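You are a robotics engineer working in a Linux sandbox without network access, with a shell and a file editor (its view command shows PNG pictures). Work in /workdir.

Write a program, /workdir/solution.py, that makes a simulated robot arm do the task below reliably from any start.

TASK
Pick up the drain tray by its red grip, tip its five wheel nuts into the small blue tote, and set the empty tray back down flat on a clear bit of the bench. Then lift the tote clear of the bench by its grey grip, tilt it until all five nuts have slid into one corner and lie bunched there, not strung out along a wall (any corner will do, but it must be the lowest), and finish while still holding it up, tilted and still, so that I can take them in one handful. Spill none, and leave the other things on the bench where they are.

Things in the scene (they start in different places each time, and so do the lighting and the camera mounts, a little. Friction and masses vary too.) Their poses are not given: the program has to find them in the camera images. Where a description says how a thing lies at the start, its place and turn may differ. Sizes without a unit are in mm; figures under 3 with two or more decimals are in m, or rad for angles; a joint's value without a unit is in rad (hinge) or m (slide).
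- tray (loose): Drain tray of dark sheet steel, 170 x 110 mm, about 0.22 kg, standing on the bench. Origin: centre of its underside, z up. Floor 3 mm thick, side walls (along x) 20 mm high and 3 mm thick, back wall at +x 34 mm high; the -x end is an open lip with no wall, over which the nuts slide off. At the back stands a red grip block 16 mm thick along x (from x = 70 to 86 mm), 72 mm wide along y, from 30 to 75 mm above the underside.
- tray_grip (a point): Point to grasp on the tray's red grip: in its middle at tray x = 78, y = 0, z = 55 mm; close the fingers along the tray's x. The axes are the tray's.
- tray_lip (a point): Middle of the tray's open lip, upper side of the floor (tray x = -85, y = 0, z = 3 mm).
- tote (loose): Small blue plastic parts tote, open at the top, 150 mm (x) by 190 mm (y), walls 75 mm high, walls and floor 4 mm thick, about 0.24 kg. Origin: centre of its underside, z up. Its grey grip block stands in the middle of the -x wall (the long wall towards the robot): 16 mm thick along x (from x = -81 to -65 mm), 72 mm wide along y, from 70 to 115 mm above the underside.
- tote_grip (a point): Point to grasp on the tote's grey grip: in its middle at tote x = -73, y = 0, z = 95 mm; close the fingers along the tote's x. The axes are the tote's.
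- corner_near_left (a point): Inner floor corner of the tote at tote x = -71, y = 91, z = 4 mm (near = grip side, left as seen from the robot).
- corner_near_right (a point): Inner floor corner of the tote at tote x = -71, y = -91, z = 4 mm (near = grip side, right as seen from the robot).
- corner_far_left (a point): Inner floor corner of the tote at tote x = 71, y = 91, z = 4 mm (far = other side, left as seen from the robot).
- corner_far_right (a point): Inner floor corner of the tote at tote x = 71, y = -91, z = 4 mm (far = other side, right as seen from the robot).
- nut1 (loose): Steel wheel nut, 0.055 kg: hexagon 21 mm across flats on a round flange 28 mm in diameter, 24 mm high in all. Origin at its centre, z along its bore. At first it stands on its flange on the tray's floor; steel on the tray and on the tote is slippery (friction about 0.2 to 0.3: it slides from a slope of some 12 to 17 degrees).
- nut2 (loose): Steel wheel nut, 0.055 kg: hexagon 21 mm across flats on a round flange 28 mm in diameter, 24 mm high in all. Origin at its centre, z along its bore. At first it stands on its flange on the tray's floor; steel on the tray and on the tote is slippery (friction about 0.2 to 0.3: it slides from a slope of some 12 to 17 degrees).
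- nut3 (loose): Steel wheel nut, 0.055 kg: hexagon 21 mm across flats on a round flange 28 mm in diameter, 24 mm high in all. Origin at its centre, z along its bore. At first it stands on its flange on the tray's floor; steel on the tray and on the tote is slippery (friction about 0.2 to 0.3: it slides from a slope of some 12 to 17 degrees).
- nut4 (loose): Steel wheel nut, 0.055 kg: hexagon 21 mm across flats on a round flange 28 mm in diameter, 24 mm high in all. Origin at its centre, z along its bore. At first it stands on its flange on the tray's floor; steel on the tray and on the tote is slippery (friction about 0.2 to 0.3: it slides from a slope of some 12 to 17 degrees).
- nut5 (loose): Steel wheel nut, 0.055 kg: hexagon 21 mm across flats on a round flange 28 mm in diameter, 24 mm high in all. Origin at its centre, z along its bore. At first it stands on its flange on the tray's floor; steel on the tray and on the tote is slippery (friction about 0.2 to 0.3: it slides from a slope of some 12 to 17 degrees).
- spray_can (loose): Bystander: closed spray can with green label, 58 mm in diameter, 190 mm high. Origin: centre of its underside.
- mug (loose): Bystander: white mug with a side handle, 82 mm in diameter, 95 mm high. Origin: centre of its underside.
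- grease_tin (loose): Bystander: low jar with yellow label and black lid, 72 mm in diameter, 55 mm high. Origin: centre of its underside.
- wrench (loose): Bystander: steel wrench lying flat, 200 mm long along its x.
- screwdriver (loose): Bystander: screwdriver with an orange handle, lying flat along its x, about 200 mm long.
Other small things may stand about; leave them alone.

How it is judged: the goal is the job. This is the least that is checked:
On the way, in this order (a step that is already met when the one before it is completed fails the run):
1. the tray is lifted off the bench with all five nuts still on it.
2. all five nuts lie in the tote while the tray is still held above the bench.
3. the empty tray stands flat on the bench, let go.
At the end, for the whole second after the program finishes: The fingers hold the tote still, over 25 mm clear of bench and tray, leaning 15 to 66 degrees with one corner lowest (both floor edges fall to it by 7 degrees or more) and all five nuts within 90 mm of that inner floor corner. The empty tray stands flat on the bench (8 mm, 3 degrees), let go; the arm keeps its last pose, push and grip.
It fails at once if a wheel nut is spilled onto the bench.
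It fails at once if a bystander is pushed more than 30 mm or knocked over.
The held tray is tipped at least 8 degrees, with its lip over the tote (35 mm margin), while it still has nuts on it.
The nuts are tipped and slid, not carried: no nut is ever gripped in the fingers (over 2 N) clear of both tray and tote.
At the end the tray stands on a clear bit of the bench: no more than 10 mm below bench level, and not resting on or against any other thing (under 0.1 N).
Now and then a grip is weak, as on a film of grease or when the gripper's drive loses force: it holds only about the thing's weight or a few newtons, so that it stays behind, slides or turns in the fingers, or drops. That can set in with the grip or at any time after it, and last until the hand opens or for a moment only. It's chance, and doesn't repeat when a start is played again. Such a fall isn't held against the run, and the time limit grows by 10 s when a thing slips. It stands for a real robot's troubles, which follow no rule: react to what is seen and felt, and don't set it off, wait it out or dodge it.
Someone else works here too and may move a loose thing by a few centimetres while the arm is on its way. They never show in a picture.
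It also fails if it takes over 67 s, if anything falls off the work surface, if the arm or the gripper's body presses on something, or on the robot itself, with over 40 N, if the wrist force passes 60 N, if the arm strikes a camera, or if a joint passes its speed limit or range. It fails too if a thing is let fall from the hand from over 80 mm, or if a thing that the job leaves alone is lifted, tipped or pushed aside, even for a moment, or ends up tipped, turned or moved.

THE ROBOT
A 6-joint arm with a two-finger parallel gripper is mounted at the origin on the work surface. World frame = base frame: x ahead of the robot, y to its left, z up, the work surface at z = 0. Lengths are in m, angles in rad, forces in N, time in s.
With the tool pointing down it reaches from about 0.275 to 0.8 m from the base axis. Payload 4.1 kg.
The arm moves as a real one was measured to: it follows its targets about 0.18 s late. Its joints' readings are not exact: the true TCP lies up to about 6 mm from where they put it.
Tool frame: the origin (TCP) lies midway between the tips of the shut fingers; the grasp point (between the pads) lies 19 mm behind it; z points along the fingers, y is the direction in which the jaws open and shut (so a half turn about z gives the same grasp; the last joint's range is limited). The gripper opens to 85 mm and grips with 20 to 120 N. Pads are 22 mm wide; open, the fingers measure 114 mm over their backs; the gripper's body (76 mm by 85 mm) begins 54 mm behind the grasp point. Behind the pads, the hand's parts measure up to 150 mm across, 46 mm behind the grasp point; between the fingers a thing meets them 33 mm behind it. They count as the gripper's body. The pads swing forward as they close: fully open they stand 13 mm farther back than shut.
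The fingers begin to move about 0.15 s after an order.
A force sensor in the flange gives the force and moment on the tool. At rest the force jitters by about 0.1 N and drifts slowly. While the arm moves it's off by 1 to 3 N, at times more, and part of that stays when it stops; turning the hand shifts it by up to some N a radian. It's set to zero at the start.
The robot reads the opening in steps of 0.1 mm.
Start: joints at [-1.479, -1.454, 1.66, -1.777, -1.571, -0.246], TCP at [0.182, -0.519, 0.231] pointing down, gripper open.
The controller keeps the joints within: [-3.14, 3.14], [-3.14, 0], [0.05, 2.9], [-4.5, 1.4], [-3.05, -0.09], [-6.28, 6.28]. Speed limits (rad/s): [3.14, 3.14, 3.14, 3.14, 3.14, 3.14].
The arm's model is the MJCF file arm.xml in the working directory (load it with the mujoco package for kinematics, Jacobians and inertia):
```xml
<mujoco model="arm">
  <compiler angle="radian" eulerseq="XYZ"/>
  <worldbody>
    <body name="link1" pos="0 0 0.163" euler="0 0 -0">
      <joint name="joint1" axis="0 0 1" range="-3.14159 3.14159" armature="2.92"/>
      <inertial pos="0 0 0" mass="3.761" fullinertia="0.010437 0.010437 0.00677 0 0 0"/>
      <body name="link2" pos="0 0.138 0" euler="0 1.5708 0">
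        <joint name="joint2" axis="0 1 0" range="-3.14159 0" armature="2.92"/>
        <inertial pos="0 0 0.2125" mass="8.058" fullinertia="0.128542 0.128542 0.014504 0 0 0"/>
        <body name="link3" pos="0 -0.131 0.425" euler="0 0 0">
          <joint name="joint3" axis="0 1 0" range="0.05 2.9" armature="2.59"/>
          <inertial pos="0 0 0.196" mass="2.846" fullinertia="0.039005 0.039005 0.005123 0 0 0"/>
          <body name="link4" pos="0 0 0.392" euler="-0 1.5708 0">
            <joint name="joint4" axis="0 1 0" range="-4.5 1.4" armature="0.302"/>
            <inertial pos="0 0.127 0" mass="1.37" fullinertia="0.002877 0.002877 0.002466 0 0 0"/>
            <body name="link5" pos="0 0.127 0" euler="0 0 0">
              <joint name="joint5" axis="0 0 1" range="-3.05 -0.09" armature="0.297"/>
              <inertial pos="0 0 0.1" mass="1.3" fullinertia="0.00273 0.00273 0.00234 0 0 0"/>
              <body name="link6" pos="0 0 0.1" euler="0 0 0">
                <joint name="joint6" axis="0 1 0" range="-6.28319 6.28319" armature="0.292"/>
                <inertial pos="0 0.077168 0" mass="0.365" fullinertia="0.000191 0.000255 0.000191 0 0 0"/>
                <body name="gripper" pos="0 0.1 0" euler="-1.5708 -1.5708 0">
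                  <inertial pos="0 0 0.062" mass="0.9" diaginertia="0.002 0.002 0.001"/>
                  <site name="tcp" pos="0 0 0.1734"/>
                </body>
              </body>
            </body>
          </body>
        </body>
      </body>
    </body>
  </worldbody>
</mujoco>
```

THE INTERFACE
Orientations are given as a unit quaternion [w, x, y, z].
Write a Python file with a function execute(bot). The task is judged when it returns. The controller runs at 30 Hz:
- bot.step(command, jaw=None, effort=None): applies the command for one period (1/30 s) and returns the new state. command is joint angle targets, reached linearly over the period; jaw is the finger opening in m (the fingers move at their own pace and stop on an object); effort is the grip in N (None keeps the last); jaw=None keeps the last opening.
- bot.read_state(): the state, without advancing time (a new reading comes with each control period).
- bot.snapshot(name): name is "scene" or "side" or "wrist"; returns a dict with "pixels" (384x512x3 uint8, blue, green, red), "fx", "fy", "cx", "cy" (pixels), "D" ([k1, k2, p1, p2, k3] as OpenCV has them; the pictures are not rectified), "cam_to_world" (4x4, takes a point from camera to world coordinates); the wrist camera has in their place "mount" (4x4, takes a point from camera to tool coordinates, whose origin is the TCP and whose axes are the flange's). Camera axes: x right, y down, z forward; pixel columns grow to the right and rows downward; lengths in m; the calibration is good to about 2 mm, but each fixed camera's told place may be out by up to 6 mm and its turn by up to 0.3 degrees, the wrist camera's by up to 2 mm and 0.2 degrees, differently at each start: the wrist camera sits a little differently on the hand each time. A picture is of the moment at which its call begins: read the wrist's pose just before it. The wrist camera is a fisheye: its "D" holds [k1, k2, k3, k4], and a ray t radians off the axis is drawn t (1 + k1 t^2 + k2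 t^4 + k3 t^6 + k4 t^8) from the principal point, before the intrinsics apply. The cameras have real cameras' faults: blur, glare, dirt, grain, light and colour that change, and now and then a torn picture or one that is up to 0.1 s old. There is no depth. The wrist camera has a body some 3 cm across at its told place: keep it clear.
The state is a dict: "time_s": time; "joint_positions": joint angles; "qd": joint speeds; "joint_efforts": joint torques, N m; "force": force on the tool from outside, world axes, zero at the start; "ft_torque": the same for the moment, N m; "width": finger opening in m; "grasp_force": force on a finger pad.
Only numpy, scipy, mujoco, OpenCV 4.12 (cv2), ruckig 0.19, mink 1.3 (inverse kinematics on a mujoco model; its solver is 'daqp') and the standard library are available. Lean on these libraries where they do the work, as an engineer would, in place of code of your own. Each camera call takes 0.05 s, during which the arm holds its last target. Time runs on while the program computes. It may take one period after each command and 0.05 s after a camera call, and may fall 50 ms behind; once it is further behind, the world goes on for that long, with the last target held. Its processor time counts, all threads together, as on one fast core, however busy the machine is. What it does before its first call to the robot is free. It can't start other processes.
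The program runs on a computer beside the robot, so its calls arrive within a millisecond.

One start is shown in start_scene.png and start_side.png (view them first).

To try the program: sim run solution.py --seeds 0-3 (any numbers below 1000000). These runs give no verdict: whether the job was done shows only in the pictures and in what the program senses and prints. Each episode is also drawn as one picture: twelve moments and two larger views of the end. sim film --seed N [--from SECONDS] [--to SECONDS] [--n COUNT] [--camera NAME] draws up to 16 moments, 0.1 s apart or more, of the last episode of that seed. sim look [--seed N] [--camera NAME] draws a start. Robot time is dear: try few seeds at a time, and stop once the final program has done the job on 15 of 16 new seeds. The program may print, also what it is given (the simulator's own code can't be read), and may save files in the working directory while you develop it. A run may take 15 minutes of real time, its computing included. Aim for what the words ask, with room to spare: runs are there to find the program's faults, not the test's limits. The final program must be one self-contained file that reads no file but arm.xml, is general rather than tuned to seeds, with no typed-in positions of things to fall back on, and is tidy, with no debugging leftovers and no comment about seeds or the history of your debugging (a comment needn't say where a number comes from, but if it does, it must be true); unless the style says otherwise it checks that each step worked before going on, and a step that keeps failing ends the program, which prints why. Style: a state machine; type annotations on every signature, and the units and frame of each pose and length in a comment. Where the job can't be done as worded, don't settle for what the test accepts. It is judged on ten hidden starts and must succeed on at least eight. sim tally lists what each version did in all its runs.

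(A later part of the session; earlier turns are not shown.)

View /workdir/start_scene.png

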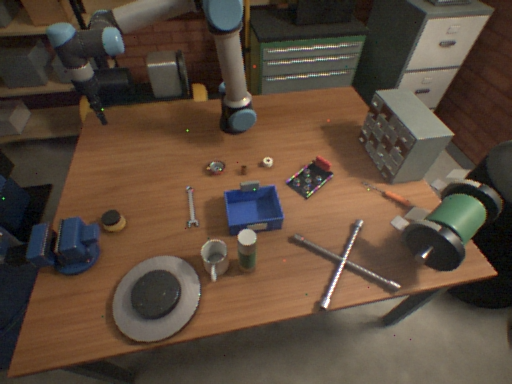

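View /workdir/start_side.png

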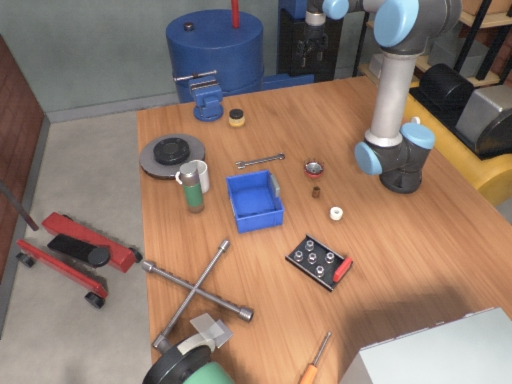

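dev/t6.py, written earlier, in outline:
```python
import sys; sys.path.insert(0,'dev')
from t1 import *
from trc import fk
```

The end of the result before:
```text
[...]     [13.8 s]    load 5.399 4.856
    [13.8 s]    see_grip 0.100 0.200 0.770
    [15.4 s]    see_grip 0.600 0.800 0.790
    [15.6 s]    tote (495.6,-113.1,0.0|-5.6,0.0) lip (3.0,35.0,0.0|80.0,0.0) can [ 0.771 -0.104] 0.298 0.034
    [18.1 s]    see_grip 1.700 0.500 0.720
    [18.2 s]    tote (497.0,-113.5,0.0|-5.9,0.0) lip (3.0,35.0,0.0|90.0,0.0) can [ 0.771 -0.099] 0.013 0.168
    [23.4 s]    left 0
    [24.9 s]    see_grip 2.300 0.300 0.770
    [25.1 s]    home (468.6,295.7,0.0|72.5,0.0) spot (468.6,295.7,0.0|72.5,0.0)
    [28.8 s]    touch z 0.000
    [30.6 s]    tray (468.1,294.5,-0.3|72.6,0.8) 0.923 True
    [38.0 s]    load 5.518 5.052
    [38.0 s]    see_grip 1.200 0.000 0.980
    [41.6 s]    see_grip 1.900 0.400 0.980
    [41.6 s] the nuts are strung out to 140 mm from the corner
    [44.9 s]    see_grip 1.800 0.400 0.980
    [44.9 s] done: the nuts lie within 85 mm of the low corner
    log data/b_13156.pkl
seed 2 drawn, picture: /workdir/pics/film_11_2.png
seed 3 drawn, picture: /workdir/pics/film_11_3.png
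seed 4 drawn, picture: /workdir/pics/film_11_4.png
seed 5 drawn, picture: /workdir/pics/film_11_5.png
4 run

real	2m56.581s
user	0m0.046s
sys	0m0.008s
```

```bash
cd /workdir; cat > dev/t7.py <<'E'
import sys; sys.path.insert(0,'dev')
from t6 import *
ims=[]
for f in [g for a in sys.argv[1:] for g in sorted(glob.glob(a))]:
    st,sh=pickle.load(open(f,'rb')); n=0
    for x in sh:
        if x['name']!='wrist' or x['st']['width']>.02: continue
        T=fk(x['st']['joint_positions'])
        if np.degrees(np.arccos(-T[2,2]))<44 or n>2: continue
        v=View(x,T,x['st']['width']); r=[fit([v],TOTE,T@inverse(grasp_in(TOTE,sd)),IN_FINGERS)+(sd,) for sd in (-1,1)]; W,m,sd=max(r,key=lambda a:a[1])
        im,p=nutview(v,TOTE,W); n+=1
        if len(p): cv2.putText(im,f"{f[5:-4]} {np.linalg.norm(TOTE_INSIDE-p*[1,sd],axis=1).max()*1e3:.0f}",(2,25),0,.4,(0,255,0))
        ims.append(cv2.resize(im,None,fx=1.65,fy=1.65,interpolation=cv2.INTER_CUBIC))
while len(ims)%6: ims.append(ims[0]*0)
cv2.imwrite('m.png',np.vstack([np.hstack(ims[i:i+6]) for i in range(0,len(ims),6)]))
E
python dev/t7.py 'data/b_*'; python dev/trc.py data/b_13156.pkl 5 16
```

View /workdir/m.png

View /workdir/t.png

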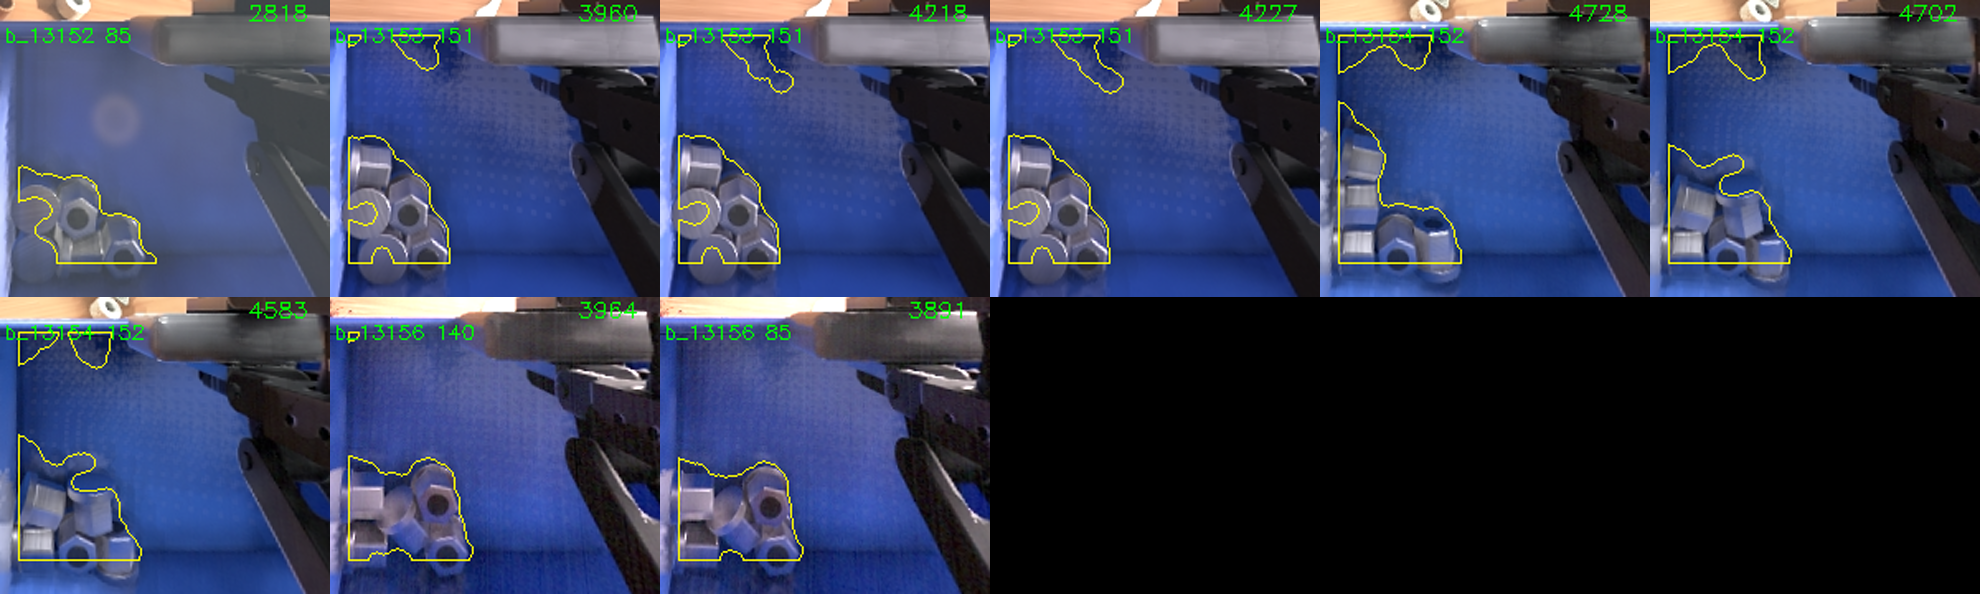

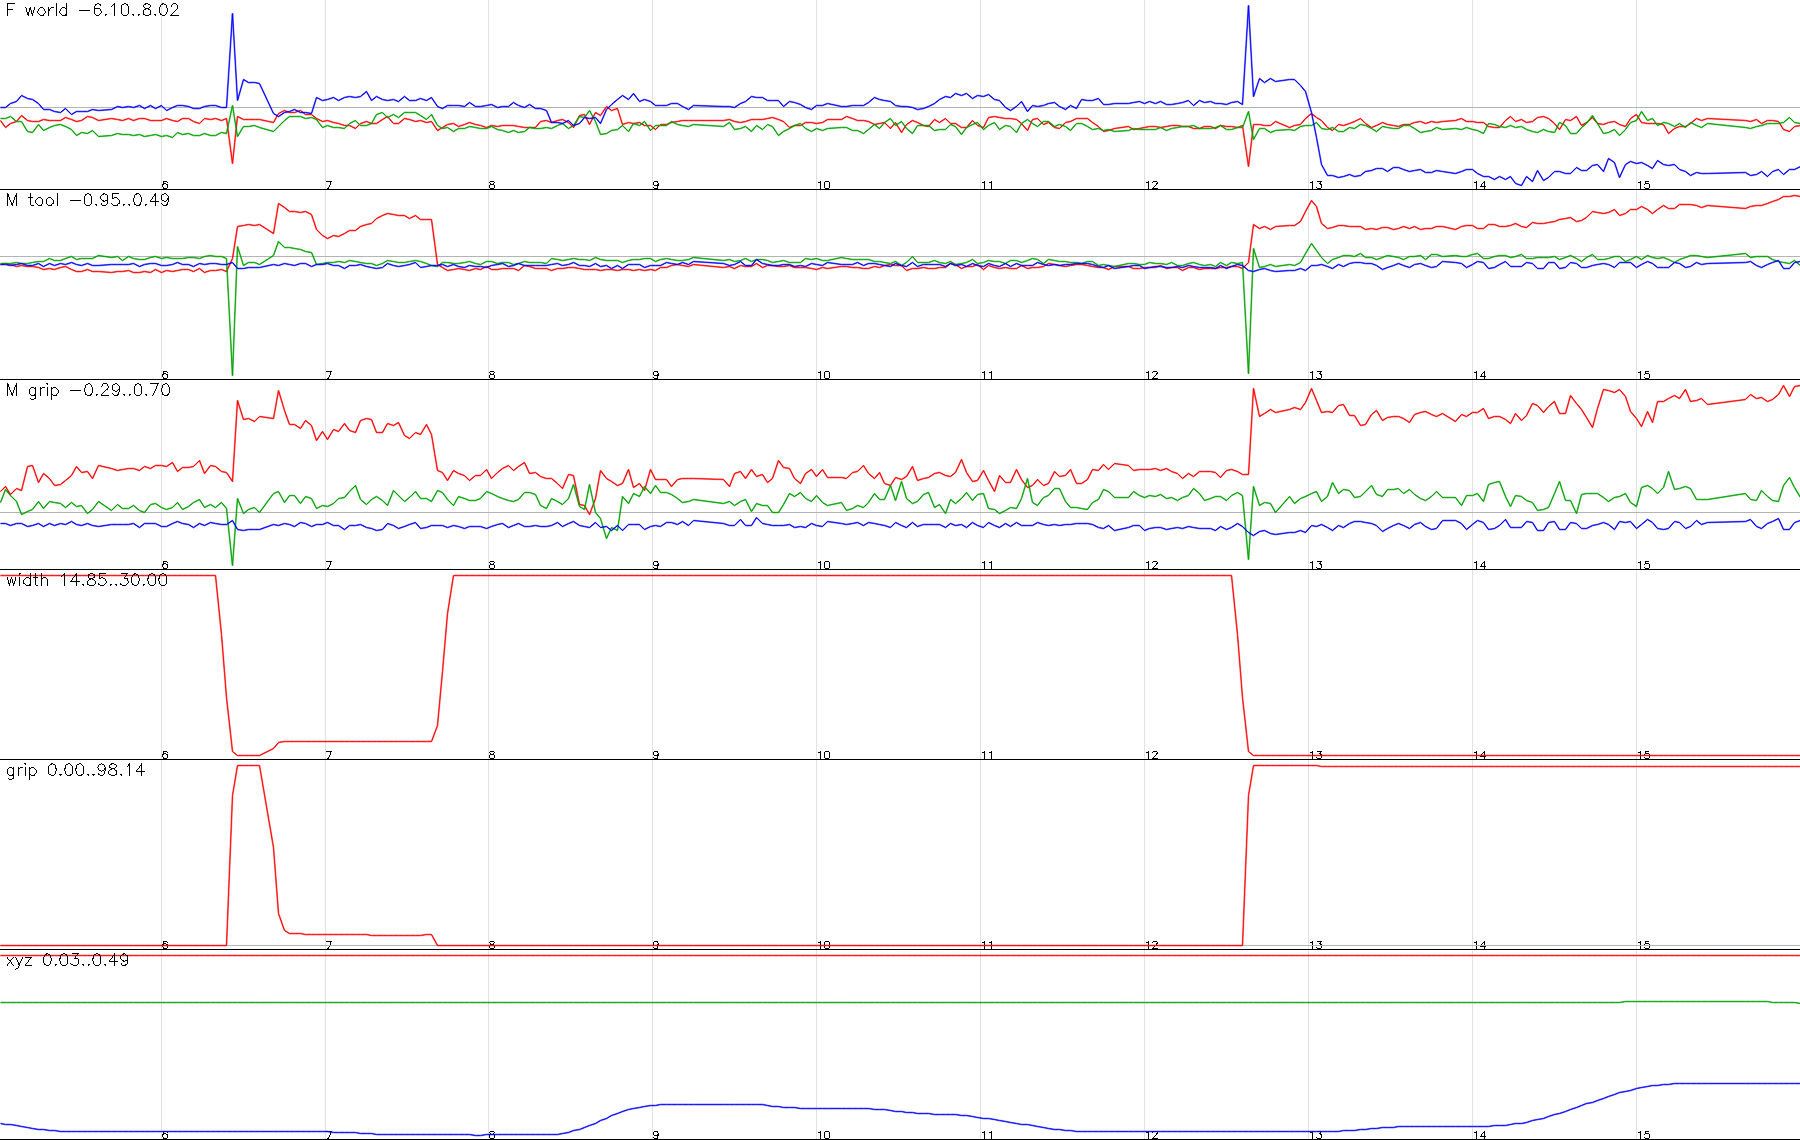

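```bash
cd /workdir; cat > dev/t8.py <<'E'
import sys; sys.path.insert(0,'dev')
from t6 import *
def finals(pats,mx=2):
  for f in [g for a in pats for g in sorted(glob.glob(a))]:
    st,sh=pickle.load(open(f,'rb')); n=0
    for x in sh:
        if x['name']!='wrist' or x['st']['width']>.02: continue
        T=fk(x['st']['joint_positions'])
        if np.degrees(np.arccos(-T[2,2]))<44 or n>=mx: continue
        v=View(x,T,x['st']['width']); r=[fit([v],TOTE,T@inverse(grasp_in(TOTE,sd)),IN_FINGERS)+(sd,) for sd in (-1,1)]; W,m,sd=max(r,key=lambda a:a[1]); n+=1
        yield f,v,W,sd
if __name__=='__main__':
  ims=[]
  for f,v,W,sd in finals(['data/a_*','data/b_*'],1):
    pts=apply(W,grid(np.arange(-.09,.09,.001),np.arange(-.1,.1,.001),[.015])); px=v.project(pts); g=lambda p:sample(p,px).reshape(180,-1)
    im=np.stack([g(v.pixels[...,c].astype('f4')) for c in range(3)],-1); im=np.clip(im*130/np.median(im.max(2)),0,255).astype('u1')
    blue=cv2.GaussianBlur(g(-v.yellower-v.redder/2),(0,0),1); fl=cv2.morphologyEx(blue,cv2.MORPH_CLOSE,disc(61))
    light=cv2.medianBlur(g(v.light),5); e=cv2.morphologyEx(light,cv2.MORPH_GRADIENT,disc(3)); eb=cv2.morphologyEx(blue,cv2.MORPH_GRADIENT,disc(3))/fl
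    L=cv2.GaussianBlur(g(v.light),(0,0),1.2); ev=np.sqrt(np.maximum(cv2.cornerEigenValsAndVecs(L,15,3)[...,:2].min(2),0))
    c=lambda x:cv2.applyColorMap(np.clip(x*255,0,255).astype('u1'),cv2.COLORMAP_TURBO)
    ims.append(np.vstack([im,c((1-blue/fl)*1.5),c(e*4),c(eb*4),c(ev*12)]))
  cv2.imwrite('m.png',cv2.resize(np.hstack(ims),None,fx=1.6,fy=1.6))
E
python dev/t8.py
cat > dev/t9.py <<'E'
import sys; sys.path.insert(0,'dev')
from t6 import *
def sc(views,patch):
    span=np.arange(-10,11)*patch.cell; k=contrast_kernel(np.hypot(span[:,None],span)-CAN_RADIUS); o=[]
    per=[correlate(np.mean([patch.section([v],'green',z) for z in (.045,.075,.105)],0),k) for v in views]
    R=within_reach(patch,.06)&(patch.points(0)[:,0]>0.1).reshape(per[0].shape)
    for nm,S in (('mean',np.mean(per,0)),('geo',np.sqrt(np.prod(np.maximum(np.sort(per,0)[-2:],0),0)))):
        S=S*R; p=patch.points(0)[S.argmax(),:2]; far=np.linalg.norm(patch.points(0)[:,:2]-p,axis=1)>.1
        o.append(f'{nm} {p.round(3)} {S.max():.2f} next {S.ravel()[far].max():.2f} per {[round(float(x.ravel()[S.argmax()]),2) for x in per]}')
    return o
for f in sorted(glob.glob('data/[ab]_*')):
    st,sh=pickle.load(open(f,'rb')); V=lambda i:View(sh[i],fk(sh[i]['st']['joint_positions']),sh[i]['st']['width'])
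    print(f,*sc([V(0),V(1)],WORKSPACE))
    i=[k for k,x in enumerate(sh) if x['name']=='side' and x['st']['time_s']>5][0]
    print('           ',*sc([V(i-1),V(i),V(i+1)],WORKSPACE))
E
python dev/t9.py
```

View /workdir/m.png

```text
data/a_9375.pkl mean [0.68  0.072] 0.28 next 0.10 per [0.07, 0.49] geo [0.68  0.064] 0.20 next 0.10 per [0.09, 0.46]
            mean [0.68  0.064] 0.33 next 0.07 per [0.44, 0.42, 0.12] geo [0.68  0.064] 0.43 next 0.08 per [0.44, 0.42, 0.12]
data/a_9376.pkl mean [0.696 0.064] 0.25 next 0.12 per [0.14, 0.37] geo [0.696 0.064] 0.23 next 0.12 per [0.14, 0.37]
            mean [0.696 0.072] 0.13 next 0.09 per [0.01, 0.32, 0.08] geo [0.696 0.064] 0.17 next 0.11 per [0.0, 0.3, 0.1]
data/b_13152.pkl mean [ 0.688 -0.072] 0.37 next 0.07 per [0.24, 0.51] geo [ 0.688 -0.072] 0.35 next 0.07 per [0.24, 0.51]
            mean [ 0.688 -0.072] 0.25 next 0.12 per [-0.0, 0.51, 0.24] geo [ 0.688 -0.072] 0.35 next 0.07 per [-0.0, 0.51, 0.24]
data/b_13153.pkl mean [0.704 0.064] 0.44 next 0.04 per [0.39, 0.49] geo [0.704 0.064] 0.44 next 0.03 per [0.39, 0.49]
            mean [0.704 0.064] 0.46 next 0.13 per [0.51, 0.47, 0.39] geo [0.704 0.072] 0.49 next 0.05 per [0.49, 0.5, 0.36]
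data/b_13154.pkl mean [0.752 0.072] 0.07 next 0.06 per [0.05, 0.08] geo [0.752 0.072] 0.07 next 0.03 per [0.05, 0.08]
            mean [ 0.272 -0.184] 0.12 next 0.11 per [0.0, 0.37, -0.0] geo [0.744 0.072] 0.13 next 0.06 per [0.19, 0.09, 0.04]
data/b_13156.pkl mean [ 0.776 -0.104] 0.32 next 0.10 per [0.1, 0.53] geo [ 0.776 -0.104] 0.23 next 0.09 per [0.1, 0.53]
            mean [ 0.768 -0.096] 0.18 next 0.08 per [0.0, 0.55, -0.0] geo [0.688 0.512] 0.03 next 0.02 per [0.03, -0.0, 0.04]
```

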